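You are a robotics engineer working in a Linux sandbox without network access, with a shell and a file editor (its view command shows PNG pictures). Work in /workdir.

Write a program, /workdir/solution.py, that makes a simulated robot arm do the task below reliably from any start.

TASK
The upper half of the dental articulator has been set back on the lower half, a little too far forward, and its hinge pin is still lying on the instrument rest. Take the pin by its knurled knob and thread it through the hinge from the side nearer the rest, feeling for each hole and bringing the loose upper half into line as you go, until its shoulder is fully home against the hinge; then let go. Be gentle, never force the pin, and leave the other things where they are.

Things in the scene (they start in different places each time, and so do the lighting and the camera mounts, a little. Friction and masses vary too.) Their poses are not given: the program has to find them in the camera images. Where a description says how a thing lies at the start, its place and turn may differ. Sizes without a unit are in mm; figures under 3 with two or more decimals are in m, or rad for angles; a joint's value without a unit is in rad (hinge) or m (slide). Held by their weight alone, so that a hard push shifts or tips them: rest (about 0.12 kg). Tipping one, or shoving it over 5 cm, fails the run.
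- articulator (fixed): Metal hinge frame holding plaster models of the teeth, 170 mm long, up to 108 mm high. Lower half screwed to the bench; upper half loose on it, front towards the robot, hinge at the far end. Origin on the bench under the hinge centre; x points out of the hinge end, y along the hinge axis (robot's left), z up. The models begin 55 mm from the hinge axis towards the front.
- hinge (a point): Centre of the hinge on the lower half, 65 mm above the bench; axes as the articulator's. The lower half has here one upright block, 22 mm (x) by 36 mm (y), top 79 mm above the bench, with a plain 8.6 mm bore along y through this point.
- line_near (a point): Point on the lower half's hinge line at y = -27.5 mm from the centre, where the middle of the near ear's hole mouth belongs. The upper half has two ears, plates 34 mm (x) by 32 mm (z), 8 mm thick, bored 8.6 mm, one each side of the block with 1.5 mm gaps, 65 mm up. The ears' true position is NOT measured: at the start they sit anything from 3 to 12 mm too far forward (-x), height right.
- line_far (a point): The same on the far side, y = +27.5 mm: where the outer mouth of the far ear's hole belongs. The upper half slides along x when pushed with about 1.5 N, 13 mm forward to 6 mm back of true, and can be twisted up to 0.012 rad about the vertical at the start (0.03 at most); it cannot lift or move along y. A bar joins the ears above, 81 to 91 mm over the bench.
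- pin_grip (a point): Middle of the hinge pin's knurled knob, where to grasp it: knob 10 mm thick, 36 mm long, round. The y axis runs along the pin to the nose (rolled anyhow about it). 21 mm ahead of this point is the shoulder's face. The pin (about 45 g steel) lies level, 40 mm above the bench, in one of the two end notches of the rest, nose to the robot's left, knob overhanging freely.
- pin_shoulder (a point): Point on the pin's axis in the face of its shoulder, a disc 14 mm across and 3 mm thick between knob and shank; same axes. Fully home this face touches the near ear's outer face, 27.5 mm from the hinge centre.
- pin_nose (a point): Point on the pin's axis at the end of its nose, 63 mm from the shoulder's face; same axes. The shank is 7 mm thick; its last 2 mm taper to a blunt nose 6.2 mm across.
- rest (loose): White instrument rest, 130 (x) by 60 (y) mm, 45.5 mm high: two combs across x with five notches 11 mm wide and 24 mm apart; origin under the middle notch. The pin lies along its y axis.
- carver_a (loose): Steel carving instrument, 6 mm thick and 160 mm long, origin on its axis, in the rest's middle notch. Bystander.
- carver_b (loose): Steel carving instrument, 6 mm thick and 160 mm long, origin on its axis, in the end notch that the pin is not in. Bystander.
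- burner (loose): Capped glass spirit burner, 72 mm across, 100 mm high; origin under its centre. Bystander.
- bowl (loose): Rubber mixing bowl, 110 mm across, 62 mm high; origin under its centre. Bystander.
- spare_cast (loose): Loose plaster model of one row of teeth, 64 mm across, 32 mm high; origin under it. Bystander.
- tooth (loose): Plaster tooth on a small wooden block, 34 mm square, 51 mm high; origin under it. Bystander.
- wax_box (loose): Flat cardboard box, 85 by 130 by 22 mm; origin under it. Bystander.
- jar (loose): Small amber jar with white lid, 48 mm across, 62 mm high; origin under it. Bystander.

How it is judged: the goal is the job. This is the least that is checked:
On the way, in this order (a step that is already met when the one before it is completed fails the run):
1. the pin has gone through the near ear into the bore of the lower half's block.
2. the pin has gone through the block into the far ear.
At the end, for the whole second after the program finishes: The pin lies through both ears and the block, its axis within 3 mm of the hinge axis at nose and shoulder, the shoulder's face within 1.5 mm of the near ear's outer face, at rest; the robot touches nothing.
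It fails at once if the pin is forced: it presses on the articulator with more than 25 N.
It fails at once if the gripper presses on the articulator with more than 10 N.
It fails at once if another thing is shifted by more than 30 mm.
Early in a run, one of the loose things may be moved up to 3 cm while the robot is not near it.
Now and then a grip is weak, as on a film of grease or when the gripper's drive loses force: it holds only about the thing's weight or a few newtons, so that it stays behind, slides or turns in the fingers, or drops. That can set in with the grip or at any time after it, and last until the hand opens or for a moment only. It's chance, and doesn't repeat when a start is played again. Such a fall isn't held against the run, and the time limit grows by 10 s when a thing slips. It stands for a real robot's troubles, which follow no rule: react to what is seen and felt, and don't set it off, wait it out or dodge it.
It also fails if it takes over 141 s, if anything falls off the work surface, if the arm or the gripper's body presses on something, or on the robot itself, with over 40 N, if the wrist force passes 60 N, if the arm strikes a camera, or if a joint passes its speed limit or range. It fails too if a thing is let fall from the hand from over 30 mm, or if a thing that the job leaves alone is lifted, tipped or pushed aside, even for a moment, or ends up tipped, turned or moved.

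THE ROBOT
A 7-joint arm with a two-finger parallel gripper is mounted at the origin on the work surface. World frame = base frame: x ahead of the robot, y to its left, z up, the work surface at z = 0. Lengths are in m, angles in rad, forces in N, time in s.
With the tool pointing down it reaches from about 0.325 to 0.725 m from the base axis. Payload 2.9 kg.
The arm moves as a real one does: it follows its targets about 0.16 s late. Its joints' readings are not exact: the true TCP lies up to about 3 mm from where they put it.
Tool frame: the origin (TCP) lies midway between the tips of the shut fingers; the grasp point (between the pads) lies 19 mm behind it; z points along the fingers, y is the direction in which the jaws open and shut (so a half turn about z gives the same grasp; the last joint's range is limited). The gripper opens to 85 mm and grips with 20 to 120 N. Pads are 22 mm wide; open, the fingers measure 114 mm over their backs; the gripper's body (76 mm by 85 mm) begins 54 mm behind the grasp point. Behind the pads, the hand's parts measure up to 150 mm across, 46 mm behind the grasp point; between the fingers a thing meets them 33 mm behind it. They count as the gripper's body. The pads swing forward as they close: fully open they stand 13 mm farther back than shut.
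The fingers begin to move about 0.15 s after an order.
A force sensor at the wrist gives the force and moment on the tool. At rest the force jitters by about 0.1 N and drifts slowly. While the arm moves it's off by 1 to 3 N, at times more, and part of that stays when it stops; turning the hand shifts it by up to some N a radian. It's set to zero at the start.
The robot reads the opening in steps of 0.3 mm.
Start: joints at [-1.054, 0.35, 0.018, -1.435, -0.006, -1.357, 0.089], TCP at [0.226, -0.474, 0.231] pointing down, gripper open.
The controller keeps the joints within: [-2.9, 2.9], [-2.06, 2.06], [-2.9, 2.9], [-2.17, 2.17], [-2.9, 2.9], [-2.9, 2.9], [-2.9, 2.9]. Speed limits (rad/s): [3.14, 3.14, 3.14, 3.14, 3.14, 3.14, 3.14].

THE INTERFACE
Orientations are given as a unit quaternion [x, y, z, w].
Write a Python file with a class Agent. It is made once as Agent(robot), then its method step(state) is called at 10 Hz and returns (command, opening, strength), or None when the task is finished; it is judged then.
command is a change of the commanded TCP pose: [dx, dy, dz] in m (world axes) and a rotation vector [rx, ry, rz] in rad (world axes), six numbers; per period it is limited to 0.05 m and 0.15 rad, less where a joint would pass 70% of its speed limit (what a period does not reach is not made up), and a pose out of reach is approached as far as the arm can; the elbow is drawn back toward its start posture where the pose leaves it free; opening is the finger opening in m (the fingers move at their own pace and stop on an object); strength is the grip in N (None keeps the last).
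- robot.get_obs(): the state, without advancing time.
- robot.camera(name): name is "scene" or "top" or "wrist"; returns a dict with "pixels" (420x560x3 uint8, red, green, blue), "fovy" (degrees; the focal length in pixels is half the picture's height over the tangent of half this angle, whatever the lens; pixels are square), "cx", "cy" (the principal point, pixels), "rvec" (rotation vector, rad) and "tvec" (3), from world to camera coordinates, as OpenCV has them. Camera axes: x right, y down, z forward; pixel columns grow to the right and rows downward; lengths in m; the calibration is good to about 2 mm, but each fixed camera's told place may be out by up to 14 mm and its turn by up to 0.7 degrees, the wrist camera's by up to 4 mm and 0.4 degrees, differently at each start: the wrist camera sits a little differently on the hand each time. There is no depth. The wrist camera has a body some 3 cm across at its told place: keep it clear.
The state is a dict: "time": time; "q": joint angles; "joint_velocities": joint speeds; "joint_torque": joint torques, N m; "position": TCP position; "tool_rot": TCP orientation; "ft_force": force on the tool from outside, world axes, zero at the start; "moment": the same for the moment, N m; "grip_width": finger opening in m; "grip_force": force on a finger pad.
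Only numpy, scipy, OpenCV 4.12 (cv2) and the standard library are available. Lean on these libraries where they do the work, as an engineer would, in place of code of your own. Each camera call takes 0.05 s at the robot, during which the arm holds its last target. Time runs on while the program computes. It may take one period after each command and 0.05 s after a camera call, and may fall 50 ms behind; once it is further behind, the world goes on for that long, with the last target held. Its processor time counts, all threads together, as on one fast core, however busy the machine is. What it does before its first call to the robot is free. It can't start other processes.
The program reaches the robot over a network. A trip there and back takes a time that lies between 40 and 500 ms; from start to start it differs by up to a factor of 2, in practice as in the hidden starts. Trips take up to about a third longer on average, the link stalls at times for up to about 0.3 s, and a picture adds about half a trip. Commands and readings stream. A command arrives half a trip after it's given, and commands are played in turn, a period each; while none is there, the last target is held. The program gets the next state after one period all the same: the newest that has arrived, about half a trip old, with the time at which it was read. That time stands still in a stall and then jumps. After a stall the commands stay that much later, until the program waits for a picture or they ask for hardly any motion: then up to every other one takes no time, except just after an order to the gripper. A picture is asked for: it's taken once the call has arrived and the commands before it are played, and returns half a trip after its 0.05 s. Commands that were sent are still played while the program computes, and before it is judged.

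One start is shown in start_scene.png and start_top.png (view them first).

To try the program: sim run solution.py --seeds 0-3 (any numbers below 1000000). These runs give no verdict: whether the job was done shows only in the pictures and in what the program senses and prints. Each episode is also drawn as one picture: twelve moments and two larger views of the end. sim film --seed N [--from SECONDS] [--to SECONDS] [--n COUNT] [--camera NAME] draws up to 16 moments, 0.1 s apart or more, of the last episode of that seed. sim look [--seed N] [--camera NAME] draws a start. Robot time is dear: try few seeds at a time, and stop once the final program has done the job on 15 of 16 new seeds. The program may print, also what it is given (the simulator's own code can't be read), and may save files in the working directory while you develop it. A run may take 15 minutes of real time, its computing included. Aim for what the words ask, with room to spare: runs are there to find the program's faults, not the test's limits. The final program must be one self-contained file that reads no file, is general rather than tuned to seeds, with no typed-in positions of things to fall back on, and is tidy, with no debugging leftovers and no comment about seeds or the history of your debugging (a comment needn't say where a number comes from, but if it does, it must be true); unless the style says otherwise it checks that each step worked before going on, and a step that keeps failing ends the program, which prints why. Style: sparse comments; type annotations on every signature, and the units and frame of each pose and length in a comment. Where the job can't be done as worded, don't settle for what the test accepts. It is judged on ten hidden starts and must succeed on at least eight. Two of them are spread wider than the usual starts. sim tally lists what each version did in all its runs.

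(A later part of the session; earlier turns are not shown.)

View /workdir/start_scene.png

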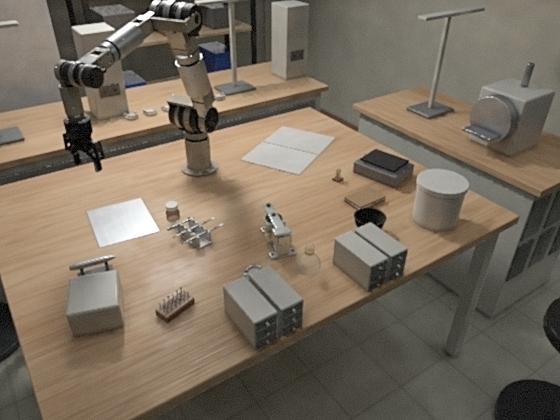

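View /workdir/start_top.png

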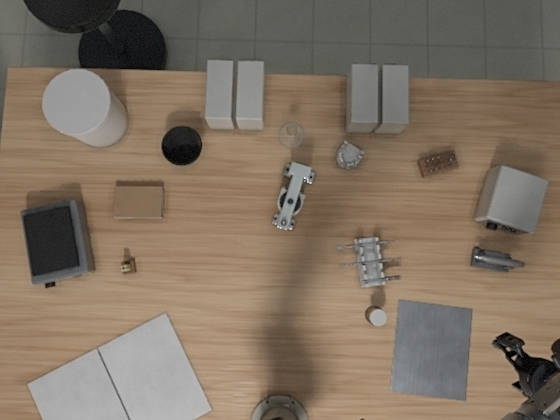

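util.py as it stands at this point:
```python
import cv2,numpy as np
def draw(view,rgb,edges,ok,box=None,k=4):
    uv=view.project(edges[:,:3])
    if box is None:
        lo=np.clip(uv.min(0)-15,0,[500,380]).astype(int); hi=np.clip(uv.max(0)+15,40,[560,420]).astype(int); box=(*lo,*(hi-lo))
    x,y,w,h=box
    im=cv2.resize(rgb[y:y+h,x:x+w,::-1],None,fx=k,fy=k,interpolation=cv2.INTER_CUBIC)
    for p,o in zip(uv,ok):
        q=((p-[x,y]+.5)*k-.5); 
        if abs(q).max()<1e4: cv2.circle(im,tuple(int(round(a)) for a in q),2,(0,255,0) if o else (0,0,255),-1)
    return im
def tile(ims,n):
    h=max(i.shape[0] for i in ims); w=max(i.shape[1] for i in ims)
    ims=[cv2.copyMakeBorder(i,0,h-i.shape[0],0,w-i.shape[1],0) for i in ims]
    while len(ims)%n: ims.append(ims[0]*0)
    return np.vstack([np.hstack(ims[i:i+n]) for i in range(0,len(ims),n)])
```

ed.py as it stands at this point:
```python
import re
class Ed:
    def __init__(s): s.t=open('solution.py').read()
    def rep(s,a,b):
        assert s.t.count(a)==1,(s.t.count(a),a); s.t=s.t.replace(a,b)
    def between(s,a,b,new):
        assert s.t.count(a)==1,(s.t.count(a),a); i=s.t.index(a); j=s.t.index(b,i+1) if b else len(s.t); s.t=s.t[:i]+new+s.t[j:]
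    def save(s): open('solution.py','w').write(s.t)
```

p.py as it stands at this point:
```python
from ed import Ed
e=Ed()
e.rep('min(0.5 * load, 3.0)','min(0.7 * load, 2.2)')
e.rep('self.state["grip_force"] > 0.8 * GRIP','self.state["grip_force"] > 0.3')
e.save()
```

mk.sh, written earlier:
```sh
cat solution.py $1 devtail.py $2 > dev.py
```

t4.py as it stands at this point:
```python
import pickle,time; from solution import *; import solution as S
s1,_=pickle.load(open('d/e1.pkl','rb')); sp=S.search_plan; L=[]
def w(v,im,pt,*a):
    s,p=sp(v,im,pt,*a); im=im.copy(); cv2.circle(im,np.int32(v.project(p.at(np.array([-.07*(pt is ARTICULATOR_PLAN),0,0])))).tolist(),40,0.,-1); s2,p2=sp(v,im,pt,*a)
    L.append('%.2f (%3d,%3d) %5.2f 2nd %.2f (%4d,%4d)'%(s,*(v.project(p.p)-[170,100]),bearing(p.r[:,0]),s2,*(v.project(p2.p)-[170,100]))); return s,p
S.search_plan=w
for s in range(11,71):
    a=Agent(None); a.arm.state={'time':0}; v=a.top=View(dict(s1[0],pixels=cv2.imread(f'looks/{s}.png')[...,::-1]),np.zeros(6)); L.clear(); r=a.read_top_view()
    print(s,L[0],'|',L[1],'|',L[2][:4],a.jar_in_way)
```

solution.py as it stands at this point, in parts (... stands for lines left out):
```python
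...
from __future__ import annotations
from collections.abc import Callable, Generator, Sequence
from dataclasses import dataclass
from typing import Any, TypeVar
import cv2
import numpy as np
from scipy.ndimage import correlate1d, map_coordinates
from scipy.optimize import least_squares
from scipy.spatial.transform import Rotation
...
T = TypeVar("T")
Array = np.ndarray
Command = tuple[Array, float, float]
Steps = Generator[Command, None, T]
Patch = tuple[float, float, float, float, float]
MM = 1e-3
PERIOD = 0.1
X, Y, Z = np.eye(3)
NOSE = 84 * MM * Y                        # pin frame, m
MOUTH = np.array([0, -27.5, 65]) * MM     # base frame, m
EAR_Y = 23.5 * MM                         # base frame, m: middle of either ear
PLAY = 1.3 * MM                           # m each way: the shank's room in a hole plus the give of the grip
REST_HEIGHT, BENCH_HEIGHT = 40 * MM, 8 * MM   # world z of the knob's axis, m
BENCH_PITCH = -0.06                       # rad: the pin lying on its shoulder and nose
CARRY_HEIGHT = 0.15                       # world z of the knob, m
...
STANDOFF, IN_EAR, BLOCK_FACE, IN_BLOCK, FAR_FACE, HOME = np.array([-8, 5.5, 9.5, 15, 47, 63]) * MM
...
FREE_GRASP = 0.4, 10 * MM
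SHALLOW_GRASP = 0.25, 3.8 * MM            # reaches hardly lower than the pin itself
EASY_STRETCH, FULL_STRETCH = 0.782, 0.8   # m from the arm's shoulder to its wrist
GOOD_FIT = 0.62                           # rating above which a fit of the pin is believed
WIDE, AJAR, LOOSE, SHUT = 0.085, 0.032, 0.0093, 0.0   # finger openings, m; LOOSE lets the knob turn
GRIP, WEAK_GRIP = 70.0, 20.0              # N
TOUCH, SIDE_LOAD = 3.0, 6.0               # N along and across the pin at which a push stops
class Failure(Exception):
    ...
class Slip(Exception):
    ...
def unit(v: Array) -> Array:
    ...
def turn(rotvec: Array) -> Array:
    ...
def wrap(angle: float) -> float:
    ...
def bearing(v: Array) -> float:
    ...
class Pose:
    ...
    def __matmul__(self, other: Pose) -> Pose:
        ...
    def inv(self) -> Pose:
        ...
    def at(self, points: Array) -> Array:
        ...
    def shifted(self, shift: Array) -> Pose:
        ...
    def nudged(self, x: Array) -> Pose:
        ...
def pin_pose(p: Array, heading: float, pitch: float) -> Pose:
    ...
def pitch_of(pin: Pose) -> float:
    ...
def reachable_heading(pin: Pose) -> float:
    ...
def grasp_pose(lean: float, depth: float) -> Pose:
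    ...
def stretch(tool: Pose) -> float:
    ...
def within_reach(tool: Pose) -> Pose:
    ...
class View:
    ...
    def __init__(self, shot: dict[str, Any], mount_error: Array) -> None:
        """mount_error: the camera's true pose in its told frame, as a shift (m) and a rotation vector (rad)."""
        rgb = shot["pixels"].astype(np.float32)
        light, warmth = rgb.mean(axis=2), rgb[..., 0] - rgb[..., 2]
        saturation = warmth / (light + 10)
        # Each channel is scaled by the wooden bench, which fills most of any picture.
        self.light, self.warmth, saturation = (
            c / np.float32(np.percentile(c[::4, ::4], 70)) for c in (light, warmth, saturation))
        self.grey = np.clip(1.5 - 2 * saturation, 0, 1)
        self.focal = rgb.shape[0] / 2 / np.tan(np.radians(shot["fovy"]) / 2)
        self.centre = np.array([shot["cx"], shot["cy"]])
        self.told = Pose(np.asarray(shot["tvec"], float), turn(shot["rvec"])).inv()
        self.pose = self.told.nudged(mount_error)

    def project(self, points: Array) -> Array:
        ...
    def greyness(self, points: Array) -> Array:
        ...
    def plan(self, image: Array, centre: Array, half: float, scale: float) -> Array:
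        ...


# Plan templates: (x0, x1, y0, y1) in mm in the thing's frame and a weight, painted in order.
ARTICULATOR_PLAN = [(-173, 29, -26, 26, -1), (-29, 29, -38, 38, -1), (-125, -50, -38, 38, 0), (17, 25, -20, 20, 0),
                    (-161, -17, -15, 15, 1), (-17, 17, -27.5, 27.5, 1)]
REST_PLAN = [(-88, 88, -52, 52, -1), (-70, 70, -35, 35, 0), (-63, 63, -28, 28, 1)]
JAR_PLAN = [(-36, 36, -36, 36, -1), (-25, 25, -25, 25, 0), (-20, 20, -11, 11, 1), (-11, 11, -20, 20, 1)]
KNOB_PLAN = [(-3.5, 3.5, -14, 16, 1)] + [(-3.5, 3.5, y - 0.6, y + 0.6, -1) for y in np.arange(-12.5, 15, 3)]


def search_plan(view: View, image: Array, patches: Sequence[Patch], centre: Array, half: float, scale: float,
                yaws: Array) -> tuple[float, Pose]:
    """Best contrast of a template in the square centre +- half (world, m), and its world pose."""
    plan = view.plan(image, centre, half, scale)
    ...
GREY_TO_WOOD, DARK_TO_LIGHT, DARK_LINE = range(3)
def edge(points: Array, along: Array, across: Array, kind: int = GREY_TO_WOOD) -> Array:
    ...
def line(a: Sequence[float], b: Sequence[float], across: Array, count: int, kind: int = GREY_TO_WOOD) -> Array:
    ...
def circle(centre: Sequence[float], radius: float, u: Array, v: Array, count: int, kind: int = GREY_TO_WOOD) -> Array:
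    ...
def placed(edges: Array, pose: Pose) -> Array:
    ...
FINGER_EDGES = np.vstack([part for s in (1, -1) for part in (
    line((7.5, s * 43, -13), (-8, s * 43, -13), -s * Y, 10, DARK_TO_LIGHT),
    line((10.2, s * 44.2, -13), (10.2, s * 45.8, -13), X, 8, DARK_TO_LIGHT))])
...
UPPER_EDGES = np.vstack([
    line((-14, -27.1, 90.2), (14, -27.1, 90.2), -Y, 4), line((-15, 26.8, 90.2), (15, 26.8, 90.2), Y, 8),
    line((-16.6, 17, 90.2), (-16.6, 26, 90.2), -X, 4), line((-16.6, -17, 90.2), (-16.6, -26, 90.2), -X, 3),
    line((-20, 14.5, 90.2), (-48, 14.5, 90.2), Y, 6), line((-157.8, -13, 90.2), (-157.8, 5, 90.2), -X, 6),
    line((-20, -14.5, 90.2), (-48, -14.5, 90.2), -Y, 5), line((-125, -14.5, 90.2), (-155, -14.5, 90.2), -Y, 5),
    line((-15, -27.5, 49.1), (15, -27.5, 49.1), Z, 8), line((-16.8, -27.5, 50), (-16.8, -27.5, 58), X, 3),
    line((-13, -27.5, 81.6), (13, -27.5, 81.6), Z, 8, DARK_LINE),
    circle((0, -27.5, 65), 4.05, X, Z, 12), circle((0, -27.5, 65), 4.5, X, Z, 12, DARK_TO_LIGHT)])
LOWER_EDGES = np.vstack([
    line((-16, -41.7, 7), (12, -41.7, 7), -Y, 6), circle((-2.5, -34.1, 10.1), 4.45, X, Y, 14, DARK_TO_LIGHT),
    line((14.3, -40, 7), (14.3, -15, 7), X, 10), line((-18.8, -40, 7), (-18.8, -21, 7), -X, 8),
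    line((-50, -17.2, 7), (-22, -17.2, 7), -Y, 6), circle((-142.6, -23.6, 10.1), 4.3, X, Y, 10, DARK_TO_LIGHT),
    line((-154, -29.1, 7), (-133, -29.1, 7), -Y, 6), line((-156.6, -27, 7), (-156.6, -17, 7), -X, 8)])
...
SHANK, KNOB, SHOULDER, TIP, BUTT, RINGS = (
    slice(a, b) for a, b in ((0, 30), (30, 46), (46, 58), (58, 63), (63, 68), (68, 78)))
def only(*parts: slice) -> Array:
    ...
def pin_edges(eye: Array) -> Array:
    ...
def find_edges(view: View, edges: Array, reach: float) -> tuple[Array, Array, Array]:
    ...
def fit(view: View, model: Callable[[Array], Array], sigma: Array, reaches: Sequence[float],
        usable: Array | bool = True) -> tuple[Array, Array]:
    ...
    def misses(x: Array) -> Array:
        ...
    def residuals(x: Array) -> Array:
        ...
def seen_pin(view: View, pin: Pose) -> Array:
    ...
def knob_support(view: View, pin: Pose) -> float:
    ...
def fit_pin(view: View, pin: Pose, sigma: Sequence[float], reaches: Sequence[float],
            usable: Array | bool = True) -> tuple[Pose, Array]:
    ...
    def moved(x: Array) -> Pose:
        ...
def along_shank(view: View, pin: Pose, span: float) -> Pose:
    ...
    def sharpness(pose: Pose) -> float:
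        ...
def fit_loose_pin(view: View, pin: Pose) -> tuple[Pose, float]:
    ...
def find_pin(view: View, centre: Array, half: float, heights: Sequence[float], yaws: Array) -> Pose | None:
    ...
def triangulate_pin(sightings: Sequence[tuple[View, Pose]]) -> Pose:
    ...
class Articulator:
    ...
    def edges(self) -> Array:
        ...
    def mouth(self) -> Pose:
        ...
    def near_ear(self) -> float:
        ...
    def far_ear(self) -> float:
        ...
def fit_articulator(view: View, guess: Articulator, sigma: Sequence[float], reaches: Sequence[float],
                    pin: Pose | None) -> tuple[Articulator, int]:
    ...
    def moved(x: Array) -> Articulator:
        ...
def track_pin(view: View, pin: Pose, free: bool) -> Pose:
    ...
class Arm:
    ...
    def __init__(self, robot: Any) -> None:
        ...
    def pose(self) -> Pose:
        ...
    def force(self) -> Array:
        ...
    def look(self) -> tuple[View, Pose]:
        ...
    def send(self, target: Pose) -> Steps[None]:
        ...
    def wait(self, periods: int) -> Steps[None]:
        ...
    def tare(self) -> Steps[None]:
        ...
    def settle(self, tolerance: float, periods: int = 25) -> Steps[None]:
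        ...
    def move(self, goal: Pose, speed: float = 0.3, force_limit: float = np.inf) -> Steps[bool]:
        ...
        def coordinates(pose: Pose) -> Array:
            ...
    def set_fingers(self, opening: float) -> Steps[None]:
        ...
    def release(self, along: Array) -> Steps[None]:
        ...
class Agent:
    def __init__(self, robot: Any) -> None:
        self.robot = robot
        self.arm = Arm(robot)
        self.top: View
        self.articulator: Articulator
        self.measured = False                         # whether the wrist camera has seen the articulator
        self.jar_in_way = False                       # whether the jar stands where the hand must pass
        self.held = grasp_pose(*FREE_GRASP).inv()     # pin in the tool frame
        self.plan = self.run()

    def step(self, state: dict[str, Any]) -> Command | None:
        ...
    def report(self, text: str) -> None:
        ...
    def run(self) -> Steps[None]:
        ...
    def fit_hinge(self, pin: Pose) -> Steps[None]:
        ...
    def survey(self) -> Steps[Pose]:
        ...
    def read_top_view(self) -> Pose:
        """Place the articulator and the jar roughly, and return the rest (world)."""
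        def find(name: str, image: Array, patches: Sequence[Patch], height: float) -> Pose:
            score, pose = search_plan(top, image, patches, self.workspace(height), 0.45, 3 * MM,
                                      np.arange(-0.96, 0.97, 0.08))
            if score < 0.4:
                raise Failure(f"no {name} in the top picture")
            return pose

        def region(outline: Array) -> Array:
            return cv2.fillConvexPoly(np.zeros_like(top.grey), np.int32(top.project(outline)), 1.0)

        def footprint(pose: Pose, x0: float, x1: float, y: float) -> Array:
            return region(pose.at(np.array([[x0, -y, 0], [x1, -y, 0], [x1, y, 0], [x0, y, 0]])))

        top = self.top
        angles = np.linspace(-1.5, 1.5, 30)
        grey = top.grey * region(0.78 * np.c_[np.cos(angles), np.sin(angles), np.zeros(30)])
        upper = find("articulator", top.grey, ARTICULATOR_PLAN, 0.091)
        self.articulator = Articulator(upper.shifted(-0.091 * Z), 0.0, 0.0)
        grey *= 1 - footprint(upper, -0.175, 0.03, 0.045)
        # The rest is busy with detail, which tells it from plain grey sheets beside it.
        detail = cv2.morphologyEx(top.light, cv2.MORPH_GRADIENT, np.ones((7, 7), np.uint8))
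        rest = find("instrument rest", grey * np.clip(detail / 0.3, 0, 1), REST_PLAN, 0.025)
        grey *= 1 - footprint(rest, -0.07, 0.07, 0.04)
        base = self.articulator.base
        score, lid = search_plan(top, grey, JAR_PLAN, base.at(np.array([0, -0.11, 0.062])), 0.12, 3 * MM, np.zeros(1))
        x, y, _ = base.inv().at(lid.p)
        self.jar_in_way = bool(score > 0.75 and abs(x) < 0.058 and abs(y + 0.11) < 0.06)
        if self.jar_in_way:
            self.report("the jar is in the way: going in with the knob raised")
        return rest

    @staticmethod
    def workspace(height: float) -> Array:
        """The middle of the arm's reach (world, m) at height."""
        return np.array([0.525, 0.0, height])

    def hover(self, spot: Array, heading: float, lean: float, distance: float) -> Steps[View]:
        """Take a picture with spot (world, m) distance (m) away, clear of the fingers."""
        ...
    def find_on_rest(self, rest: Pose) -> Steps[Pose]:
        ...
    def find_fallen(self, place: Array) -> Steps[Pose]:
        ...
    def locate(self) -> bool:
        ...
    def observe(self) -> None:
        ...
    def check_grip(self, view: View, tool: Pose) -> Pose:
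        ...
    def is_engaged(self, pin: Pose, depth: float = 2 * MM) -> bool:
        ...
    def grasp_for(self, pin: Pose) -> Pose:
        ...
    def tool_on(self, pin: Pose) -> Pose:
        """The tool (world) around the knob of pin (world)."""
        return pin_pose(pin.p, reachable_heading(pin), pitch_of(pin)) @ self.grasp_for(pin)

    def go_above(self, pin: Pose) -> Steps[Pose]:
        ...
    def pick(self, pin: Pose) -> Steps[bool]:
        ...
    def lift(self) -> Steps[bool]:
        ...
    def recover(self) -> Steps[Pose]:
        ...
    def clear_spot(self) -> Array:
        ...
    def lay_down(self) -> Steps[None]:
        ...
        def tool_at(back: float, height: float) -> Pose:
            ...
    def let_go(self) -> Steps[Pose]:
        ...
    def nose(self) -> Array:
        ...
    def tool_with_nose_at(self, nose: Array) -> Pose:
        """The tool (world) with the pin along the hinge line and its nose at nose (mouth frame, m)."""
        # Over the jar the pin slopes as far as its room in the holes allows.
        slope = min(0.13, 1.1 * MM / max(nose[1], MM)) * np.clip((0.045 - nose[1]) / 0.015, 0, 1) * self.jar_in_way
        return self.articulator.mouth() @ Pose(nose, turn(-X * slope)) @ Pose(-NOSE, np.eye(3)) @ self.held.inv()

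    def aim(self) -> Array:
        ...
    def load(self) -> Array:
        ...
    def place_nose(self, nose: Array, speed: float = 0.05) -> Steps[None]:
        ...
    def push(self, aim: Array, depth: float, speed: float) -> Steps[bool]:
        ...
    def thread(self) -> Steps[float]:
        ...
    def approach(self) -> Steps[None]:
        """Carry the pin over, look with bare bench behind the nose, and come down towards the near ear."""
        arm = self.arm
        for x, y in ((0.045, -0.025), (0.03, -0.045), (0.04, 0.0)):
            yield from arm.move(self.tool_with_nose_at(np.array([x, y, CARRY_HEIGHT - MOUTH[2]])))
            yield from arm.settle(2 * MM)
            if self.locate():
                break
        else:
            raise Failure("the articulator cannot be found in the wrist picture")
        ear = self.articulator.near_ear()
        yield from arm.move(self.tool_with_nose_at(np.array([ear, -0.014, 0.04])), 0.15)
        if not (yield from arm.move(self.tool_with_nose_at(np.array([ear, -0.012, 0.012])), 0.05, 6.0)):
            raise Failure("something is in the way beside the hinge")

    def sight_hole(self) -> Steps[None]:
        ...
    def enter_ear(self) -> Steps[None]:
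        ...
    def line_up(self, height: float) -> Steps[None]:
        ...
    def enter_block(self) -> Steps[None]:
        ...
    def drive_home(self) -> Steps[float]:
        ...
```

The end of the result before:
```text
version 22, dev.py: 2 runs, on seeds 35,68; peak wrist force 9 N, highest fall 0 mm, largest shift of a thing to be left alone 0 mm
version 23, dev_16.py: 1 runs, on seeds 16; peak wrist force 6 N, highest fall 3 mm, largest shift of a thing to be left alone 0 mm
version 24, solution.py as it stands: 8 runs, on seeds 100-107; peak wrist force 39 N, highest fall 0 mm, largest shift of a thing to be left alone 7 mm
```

```bash
cd /workdir && sim look --seed 107 --camera scene; sim look --seed 107 --camera top; sim film --seed 107 --from 23.5 --to 28 --n 8 --camera wrist; python3 - <<'E'
import cv2,numpy as np
from util import tile
ims=[]
for s in range(11,71):
    im=cv2.imread(f'looks/{s}.png'); c=cv2.resize(im[105:205,215:375],None,fx=1.5,fy=1.5,interpolation=cv2.INTER_CUBIC); cv2.putText(c,str(s),(2,14),0,.5,(255,255,0),1); ims.append(c)
cv2.imwrite('m.png',tile(ims,7))
E
```

View /workdir/m.png

```text
picture: /workdir/pics/look_69.png
picture: /workdir/pics/look_70.png
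picture: /workdir/pics/part_1_107.png
```

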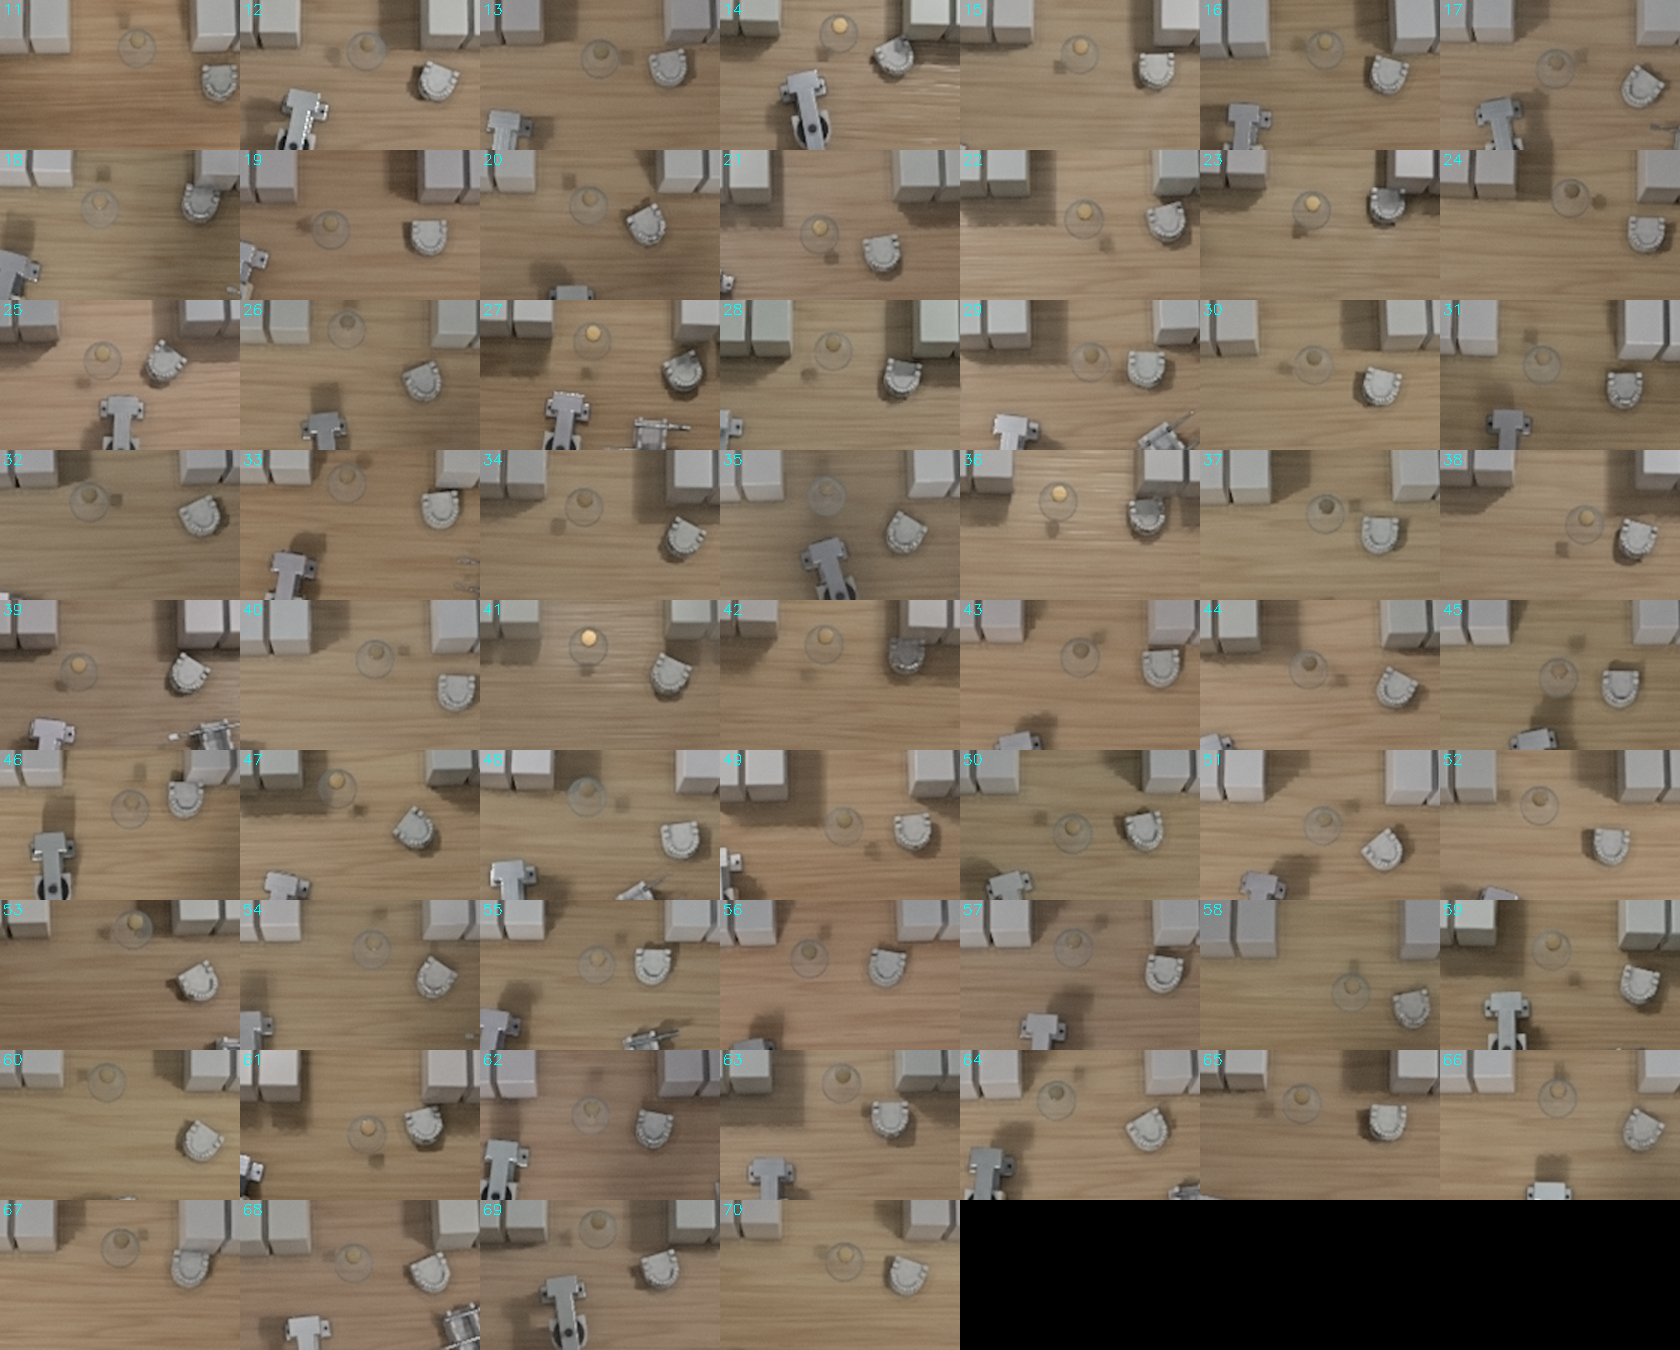

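```bash
cd /workdir && python3 - <<'E'
import cv2,numpy as np
a=cv2.imread('pics/look_69.png'); b=cv2.imread('pics/look_70.png'); print(a.shape)
cv2.imwrite('looks/107.png',b)
cv2.imwrite('m.png',np.hstack([cv2.resize(a[170:280,250:370],None,fx=7,fy=7,interpolation=cv2.INTER_CUBIC),cv2.resize(b[105:215,215:335],None,fx=7,fy=7,interpolation=cv2.INTER_CUBIC)]))
E
```

View /workdir/m.png

View /workdir/pics/part_1_107.png

```text
(420, 560, 3)
```

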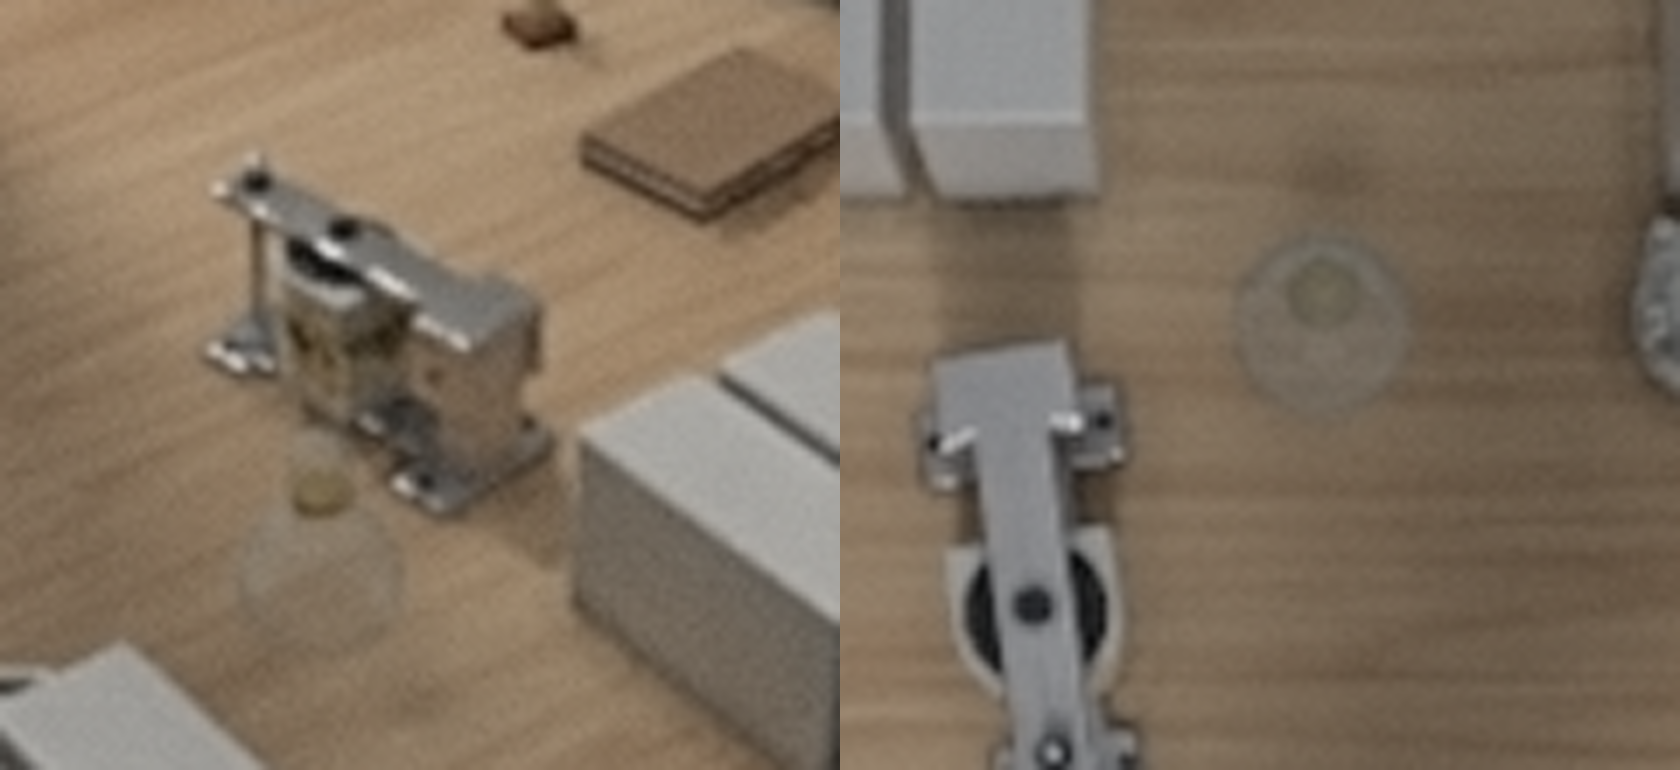

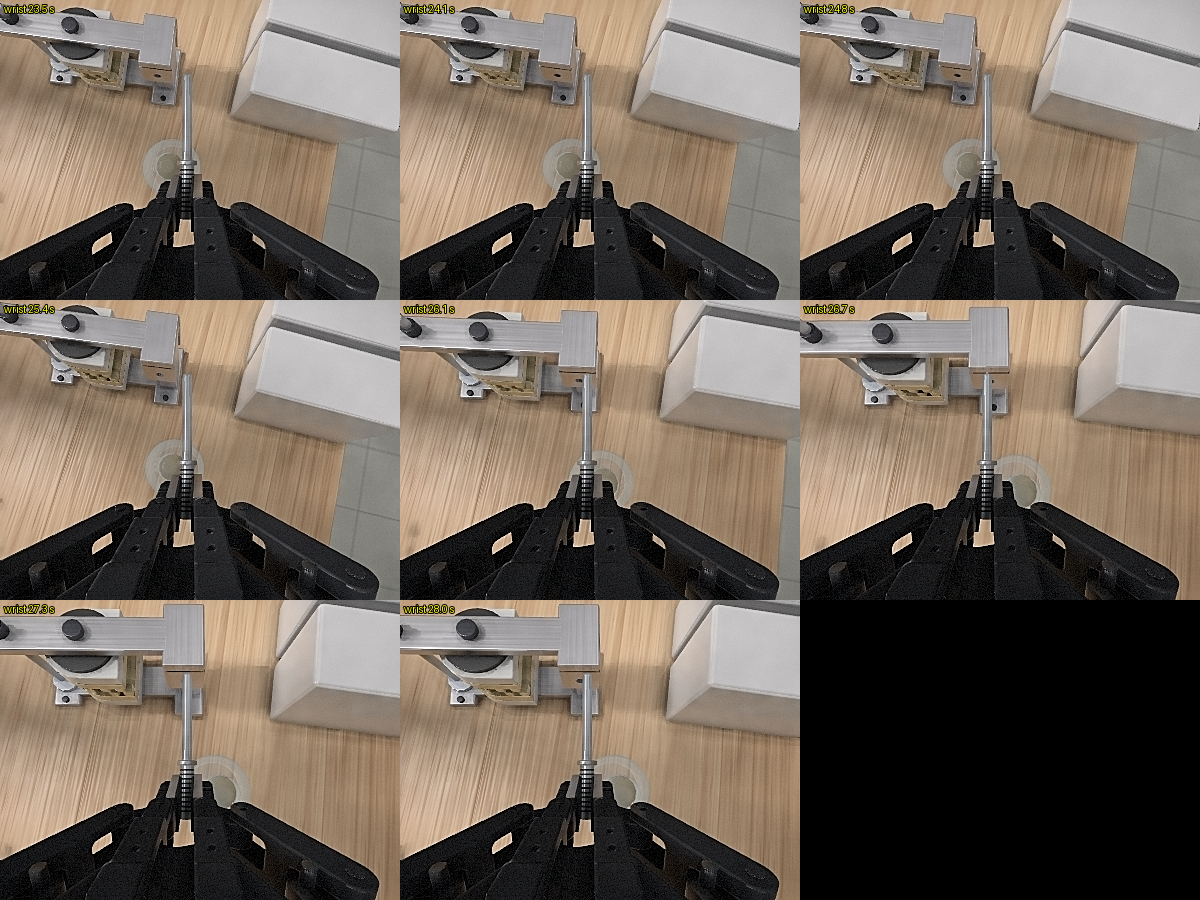

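```bash
cd /workdir && cat > t10.py <<'E'
import pickle; from solution import *
from util import tile
s1,_=pickle.load(open('d/e1.pkl','rb')); ims=[]
def disc(r,w): return [(-r*np.cos(a),r*np.cos(a),-r*np.sin(a),r*np.sin(a),w) for a in np.arange(0.2,1.5,0.2)]
PLAN=disc(50,-1)+disc(40,0)+disc(35,1)+disc(16,0)
for s in list(range(11,71))+[107]:
    px=cv2.imread(f'looks/{s}.png')[...,::-1]
    a=Agent(None); a.report=lambda t:0; top=a.top=View(dict(s1[0],pixels=px),np.zeros(6)); a.read_top_view(); b=a.articulator.base
    rgb=px.astype(np.float32); sat=(rgb[...,0]-rgb[...,2])/(rgb.mean(2)+10); sat/=np.percentile(sat[::4,::4],70)
    sm=cv2.blur(sat,(3,3)); im=np.clip(1-np.abs(sm-0.68)/0.25,0,1).astype(np.float32)
    sc,p=search_plan(top,im,PLAN,np.array([.6,0,.03]),.3,3*MM,np.zeros(1))
    u=np.int32(top.project(p.p)); im2=im.copy(); cv2.circle(im2,u.tolist(),16,0.,-1); sc2,p2=search_plan(top,im2,PLAN,b.at(np.array([0,-.115,.03])),.1,3*MM,np.zeros(1))
    print(s,'%.2f'%sc,np.round(p.p[:2]*1e3),np.round(b.inv().at(p.p)[:2]*1e3),'sat %.2f'%sm[u[1]+5,u[0]],'2nd %.2f'%sc2)
    if s<17 or s>67: ims+=[np.uint8(np.clip(sat[100:260,190:400]*200,0,255)),np.uint8(im[100:260,190:400]*255)]
cv2.imwrite('m.png',cv2.resize(tile(ims,4),None,fx=2,fy=2))
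E
python3 t10.py
```

View /workdir/m.png

```text
11 0.73 [786. -84.] [320.  17.] sat 0.70 2nd 0.20
12 0.41 [783. -63.] [ 120. -108.] sat 0.77 2nd 0.12
13 0.63 [768. -51.] [ 157. -145.] sat 0.75 2nd 0.15
14 0.33 [819. -51.] [114. -57.] sat 0.86 2nd 0.14
15 0.40 [777. -51.] [ 247. -184.] sat 0.76 2nd 0.16
16 0.60 [783. -60.] [ 146. -133.] sat 0.76 2nd 0.13
17 0.63 [750. -42.] [ 93. -93.] sat 0.78 2nd 0.13
18 0.50 [768. -15.] [ 149. -127.] sat 0.63 2nd 0.15
19 0.65 [726.   3.] [  88. -145.] sat 0.80 2nd 0.11
20 0.52 [771. -30.] [177. -50.] sat 0.68 2nd 0.12
21 0.38 [720. -15.] [ 132. -175.] sat 0.82 2nd 0.17
22 0.41 [753. -57.] [ 190. -151.] sat 0.98 2nd 0.23
23 0.32 [ 465. -144.] [ -38. -247.] sat 0.99 2nd 0.15
24 0.60 [789. -72.] [ 300. -228.] sat 0.79 2nd 0.14
25 0.47 [768. -18.] [108.  30.] sat 0.89 2nd 0.13
26 0.67 [822. -27.] [192. -39.] sat 0.70 2nd 0.19
27 0.42 [807. -39.] [141. -54.] sat 1.01 2nd 0.20
28 0.40 [783. -39.] [ 158. -201.] sat 0.83 2nd 0.13
29 0.49 [762. -69.] [ 153. -118.] sat 0.89 2nd 0.14
30 0.55 [756. -39.] [224. -12.] sat 0.85 2nd 0.28
31 0.35 [ 534. -165.] [-122. -204.] sat 0.88 2nd 0.35
32 0.58 [783.   6.] [ 211. -152.] sat 0.77 2nd 0.12
33 0.67 [816. -27.] [180. -77.] sat 0.74 2nd 0.12
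34 0.44 [774. -24.] [ 262. -150.] sat 0.81 2nd 0.13
35 0.28 [774. -27.] [100. -21.] sat 0.46 2nd 0.12
36 0.25 [747. -39.] [183. -99.] sat 0.85 2nd 0.13
37 0.63 [756. -63.] [195. -81.] sat 0.77 2nd 0.08
38 0.42 [741. -99.] [187. -66.] sat 0.89 2nd 0.31
39 0.49 [747.  24.] [133. -30.] sat 1.01 2nd 0.14
40 0.66 [768. -81.] [ 252. -235.] sat 0.76 2nd 0.12
41 0.26 [798. 108.] [ 234. -111.] sat 0.75 2nd 0.13
42 0.46 [771. 300.] [270. 184.] sat 0.73 2nd 0.13
43 0.62 [771. -51.] [ 130. -170.] sat 0.73 2nd 0.12
44 0.48 [747. -30.] [  91. -223.] sat 0.82 2nd 0.11
45 0.60 [732. -48.] [128. -52.] sat 0.71 2nd 0.24
46 0.62 [765. -72.] [  42. -168.] sat 0.71 2nd 0.12
47 0.35 [ 465. -171.] [ -84. -286.] sat 0.94 2nd 0.12
48 0.41 [777. -33.] [ 129. -158.] sat 0.79 2nd 0.13
49 0.55 [735. -57.] [  56. -236.] sat 0.81 2nd 0.11
50 0.60 [720. -36.] [  53. -153.] sat 0.73 2nd 0.17
51 0.58 [732. -54.] [139. -77.] sat 0.66 2nd 0.09
52 0.57 [774. -15.] [202.  -9.] sat 0.74 2nd 0.12
53 0.40 [822. -75.] [ 298. -190.] sat 0.75 2nd 0.14
54 0.55 [780. -72.] [ 126. -236.] sat 0.62 2nd 0.12
55 0.74 [753. -45.] [ 139. -166.] sat 0.68 2nd 0.09
56 0.66 [765.   3.] [ 160. -135.] sat 0.76 2nd 0.09
57 0.39 [789. -42.] [153. -81.] sat 0.63 2nd 0.09
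58 0.72 [ 702. -108.] [ 310. -233.] sat 0.72 2nd 0.13
59 0.47 [786. -36.] [ 101. -107.] sat 0.77 2nd 0.13
60 0.64 [816. -30.] [245. -45.] sat 0.78 2nd 0.10
61 0.59 [720. -66.] [ 121. -217.] sat 0.84 2nd 0.09
62 0.57 [753. -36.] [ 105. -141.] sat 0.61 2nd 0.11
63 0.38 [819. -57.] [ 152. -167.] sat 0.81 2nd 0.14
64 0.53 [783.  -9.] [ 133. -116.] sat 0.67 2nd 0.10
65 0.43 [777. -18.] [ 233. -107.] sat 0.74 2nd 0.13
66 0.70 [786. -48.] [186. -42.] sat 0.66 2nd 0.09
67 0.64 [789. -54.] [313.   9.] sat 0.79 2nd 0.14
68 0.58 [759. -39.] [ 127. -101.] sat 0.72 2nd 0.14
69 0.43 [828. -51.] [ 113. -105.] sat 0.76 2nd 0.13
70 0.43 [762. -60.] [ 163. -207.] sat 0.88 2nd 0.11
107 0.45 [729. -21.] [  -3. -126.] sat 0.58 2nd 0.15
```

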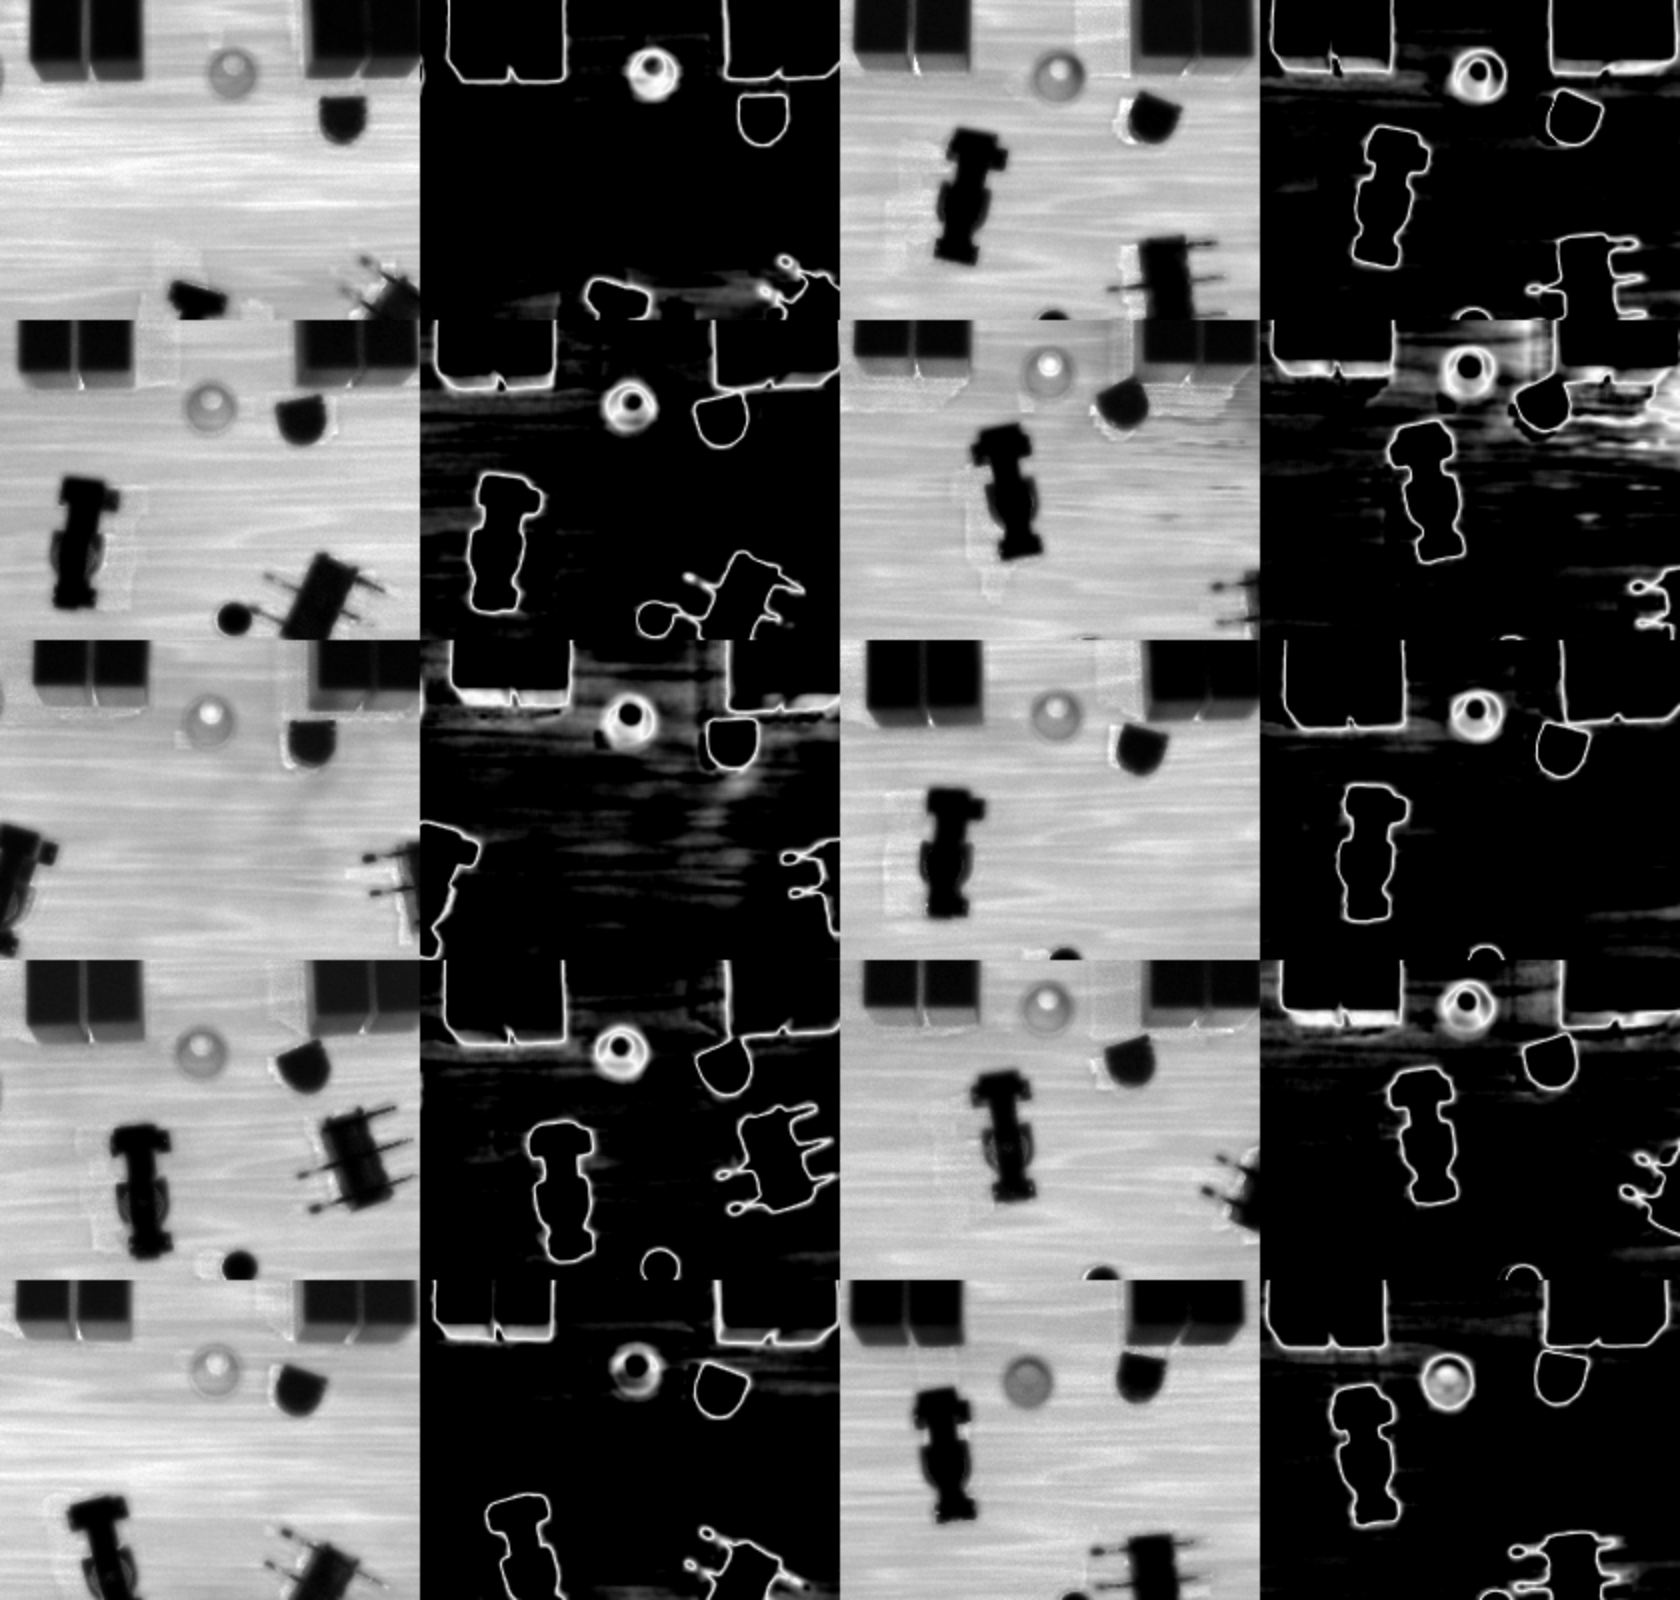

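```bash
cd /workdir && cat > t10.py <<'E'
import pickle; from solution import *
s1,_=pickle.load(open('d/e1.pkl','rb')); o=[]
PLAN=[(-48,48,-48,48,-1),(-40,40,-30,30,0),(-30,30,-40,40,0),(-34,34,-16,16,1),(-16,16,-34,34,1),(-26,26,-26,26,1),(-16,26,-16,16,0)]
for s in list(range(11,71))+[107]:
    px=cv2.imread(f'looks/{s}.png')[...,::-1]
    a=Agent(None); a.report=lambda t:0; top=a.top=View(dict(s1[0],pixels=px),np.zeros(6)); a.read_top_view(); b=a.articulator.base
    rgb=px.astype(np.float32); sat=(rgb[...,0]-rgb[...,2])/(rgb.mean(2)+10); sat/=np.percentile(sat[::4,::4],70)
    bench=cv2.medianBlur(np.uint8(np.clip(sat,0,2)*100),61).astype(np.float32)/100
    im=np.where(cv2.erode(sat,np.ones((7,7),np.uint8))>0.3,bench-sat,0).astype(np.float32)
    im0=np.where(cv2.erode(sat,np.ones((7,7),np.uint8))>0.3,1-sat,0).astype(np.float32)
    r=[s]
    for i in (im0,im):
        sc,p=search_plan(top,i,PLAN,np.array([.77,-.04,.03]),.13,3*MM,np.zeros(1))
        u=np.int32(top.project(p.p)); im2=i.copy(); cv2.circle(im2,u.tolist(),16,float(np.median(i[u[1]-25:u[1]+25,u[0]-25:u[0]+25])),-1); sc2,p2=search_plan(top,im2,PLAN,b.at(np.array([0.02,-.12,.03])),.14,3*MM,np.zeros(1))
        r+=[sc,sc2,*b.inv().at(p.p)[:2]]
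    o.append(r)
np.set_printoptions(precision=3,suppress=True,linewidth=200); o=np.array(o); print(o[np.argsort(o[:,1])][:10]); print(o[np.argsort(-o[:,2])][:6]);print(o[np.argsort(o[:,3])][:6])
E
python3 t10.py
```

```text
[[41.     0.112  0.042  0.253 -0.21   0.096  0.037  0.187 -0.205]
 [36.     0.113  0.05   0.22  -0.074  0.11   0.04   0.22  -0.074]
 [42.     0.137  0.046  0.249 -0.139  0.135  0.053  0.249 -0.139]
 [27.     0.15   0.158  0.142 -0.053  0.152  0.148  0.142 -0.053]
 [34.     0.153  0.056  0.257 -0.149  0.179  0.054  0.396 -0.067]
 [38.     0.171  0.125  0.182 -0.065  0.173  0.11   0.182 -0.065]
 [70.     0.173  0.106  0.158 -0.204  0.168  0.103  0.158 -0.204]
 [15.     0.173  0.057  0.246 -0.186  0.173  0.053  0.246 -0.186]
 [25.     0.173  0.099  0.103  0.028  0.174  0.061  0.103  0.028]
 [22.     0.174  0.153  0.184 -0.152  0.177  0.144  0.347 -0.033]]
[[59.     0.252  0.189  0.096 -0.109  0.262  0.184  0.096 -0.109]
 [27.     0.15   0.158  0.142 -0.053  0.152  0.148  0.142 -0.053]
 [22.     0.174  0.153  0.184 -0.152  0.177  0.144  0.347 -0.033]
 [19.     0.284  0.151  0.086 -0.145  0.285  0.164  0.086 -0.145]
 [29.     0.217  0.149  0.148 -0.121  0.218  0.139  0.148 -0.121]
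 [48.     0.263  0.148  0.136 -0.154  0.266  0.15   0.136 -0.154]]
[[107.      0.377   0.051   0.013  -0.129   0.384   0.083   0.013  -0.129]
 [ 46.      0.242   0.068   0.041  -0.166   0.251   0.06    0.038  -0.166]
 [ 50.      0.316   0.089   0.05   -0.154   0.326   0.076   0.05   -0.154]
 [ 49.      0.222   0.129   0.054  -0.238   0.217   0.14    0.054  -0.238]
 [ 19.      0.284   0.151   0.086  -0.145   0.285   0.164   0.086  -0.145]
 [ 44.      0.238   0.087   0.088  -0.224   0.237   0.099   0.088  -0.224]]
```

```bash
cd /workdir && cat > p.py <<'E'
from ed import Ed
e=Ed()
e.rep('''        self.light, self.warmth, saturation = (
''','''        self.light, self.warmth, self.saturation = (
''')
e.rep('1.5 - 2 * saturation','1.5 - 2 * self.saturation')
e.rep('''KNOB_PLAN =''','''BURNER_PLAN = [(-48, 48, -48, 48, -1), (-40, 40, -30, 30, 0), (-30, 30, -40, 40, 0), (-34, 34, -16, 16, 1),
               (-16, 16, -34, 34, 1), (-26, 26, -26, 26, 1), (-16, 26, -16, 16, 0)]
KNOB_PLAN =''')
e.rep('''        self.held = grasp_pose(*FREE''','''        self.roll = 0.0                               # rad about the pin that keeps the hand off the burner
        self.held = grasp_pose(*FREE''')
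e.rep('Place the articulator and the jar roughly, and','Place the articulator roughly, see what stands beside it, and')
e.rep('''            self.report("the jar is in the way: going in with the knob raised")
''','''            self.report("the jar is in the way: going in with the knob raised")
        # Glass only pales the wood behind it.
        paling = (1 - top.saturation) * (cv2.erode(top.saturation, np.ones((7, 7), np.uint8)) > 0.3)
        score, bulb = search_plan(top, paling, BURNER_PLAN, base.at(np.array([0.02, -0.12, 0.03])), 0.14, 3 * MM,
                                  np.zeros(1))
        x, y, _ = base.inv().at(bulb.p)
        if score > 0.14 and -0.02 < x < 0.08 and abs(y + 0.12) < 0.075:
            self.roll = -0.5
            self.report("the burner is in the way: going in with the hand rolled aside")
''')
e.rep('''        return pin_pose(pin.p, reachable_heading(pin), pitch_of(pin)) @ self.grasp_for(pin)
''','''        place = pin_pose(pin.p, reachable_heading(pin), pitch_of(pin))
        return place.nudged(np.r_[0, 0, 0, Y * self.roll * self.is_engaged(pin)]) @ self.grasp_for(pin)
''')
e.rep('''        return self.articulator.mouth() @ Pose(nose, turn(-X * slope)) @ Pose(-NOSE, np.eye(3)) @ self.held.inv()
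''','''        r = turn(-X * slope) @ turn(Y * self.roll * (nose[2] < 0.07))
        return self.articulator.mouth() @ Pose(nose, r) @ Pose(-NOSE, np.eye(3)) @ self.held.inv()
''')
e.rep('np.array([ear, -0.014, 0.04])','np.array([ear, -0.014, 0.05])')
e.save()
E
python3 p.py; python3 - <<'E'
import pickle; from solution import *
s1,_=pickle.load(open('d/e1.pkl','rb'))
for s in list(range(11,71))+[107]:
    a=Agent(None); a.report=lambda t:print(s,t); a.top=View(dict(s1[0],pixels=cv2.imread(f'looks/{s}.png')[...,::-1]),np.zeros(6)); a.read_top_view()
E
sh mk.sh; (sim run dev.py --seeds 107 > o1.txt 2>&1 & sim run dev.py --seeds 50 > o2.txt 2>&1 &  wait); cat o1.txt o2.txt; sim tally | tail -2
```

```text
11 the jar is in the way: going in with the knob raised
46 the burner is in the way: going in with the hand rolled aside
50 the burner is in the way: going in with the hand rolled aside
107 the burner is in the way: going in with the hand rolled aside
seed 107: ran (29.84 s, 1.03 s of it while the program computed)
  peaks (forces smoothed over 0.04 s; joint_speed as a share of its limit): {'wrist_N': 39.7, 'joint_speed': 0.45}
  printed:
    id 10307
       0.6 s  the burner is in the way: going in with the hand rolled aside
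      16.2 s  gripped with 69 N
            locate#6 True [33, 42, 141, 141, 141, 129, 41] [690.9  73.6  65.5] slide -4.25
      28.1 s  giving up: something is in the way beside the hinge
    mount [-1.  -0.1 -1.3  0.  -0.   4.7] [  67.9    9.9 -143.2]
seed 107 drawn, picture: /workdir/pics/film_44_107.png
1 run
seed 50: ran (86.78 s, 1.77 s of it while the program computed)
  peaks (forces smoothed over 0.04 s; joint_speed as a share of its limit): {'wrist_N': 6.45, 'joint_speed': 0.36}
  printed:
    id 95918
       0.5 s  the burner is in the way: going in with the hand rolled aside
      14.9 s  gripped with 68 N
      16.9 s  the nose has moved in the hand by [ 0.  -0.7 -8.3] mm
      16.9 s  slip: the pin stayed behind
      18.4 s  the hold is poor: gripping again
      25.9 s  gripped with 2 N
      25.9 s  the hold is poor: gripping again
      33.6 s  gripped with 3 N
      33.6 s  the hold is poor: gripping again
      41.2 s  gripped with 69 N
            locate#13 True [29, 29, 35, 124, 124, 122, 113] [619.1  58.7  65.5] slide -8.30
            obs#14 mouth [619.7  57.4  64.8] yaw 0.2796 slide -7.86 tw 0.0084 n=57 nose [-8.5 -6.4  2.2] F [-0.   0.4 -0.2]
            obs#15 mouth [619.4  57.2  64.8] yaw 0.2796 slide -7.68 tw 0.0097 n=44 nose [-7.1  5.7 -0.1] F [-0.1 -0.2  0. ]
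      59.6 s  in the near ear, 7.5 mm too far forward
            obs#16 mouth [619.9  57.5  64.8] yaw 0.2796 slide -0.56 tw 0.0110 n=56 nose [ 1.5  5.2 -0.1] F [-1.2 -0.   0.7]
      62.9 s  ears at -0.3 and -0.8 mm
            obs#17 mouth [619.9  57.5  64.8] yaw 0.2795 slide 0.35 tw 0.0119 n=55 nose [ 2.3  5.3 -0.2] F [-1.6 -0.2  0.5]
      64.5 s  ears at 0.6 and 0.1 mm
            obs#18 mouth [619.9  57.4  64.8] yaw 0.2794 slide -0.36 tw 0.0113 n=60 nose [ 0.2 17.1 -0.1] F [ 0.  -0.1  0.1]
      70.0 s  in the block
      80.4 s  stopped with the nose 63.0 mm in
      83.1 s  let go; the pin is 0.8 mm short of where it was felt to seat
      85.1 s  done: the pin is home
    mount [-2.1 -0.4  0.8  0.  -0.  -3.7] [  67.9    9.9 -143.2]
seed 50 drawn, picture: /workdir/pics/film_45_50.png
1 run
version 25, dev.py: 2 runs, on seeds 50,107; peak wrist force 40 N, highest fall 0 mm, largest shift of a thing to be left alone 13 mm
The program as it stands hasn't run.
```

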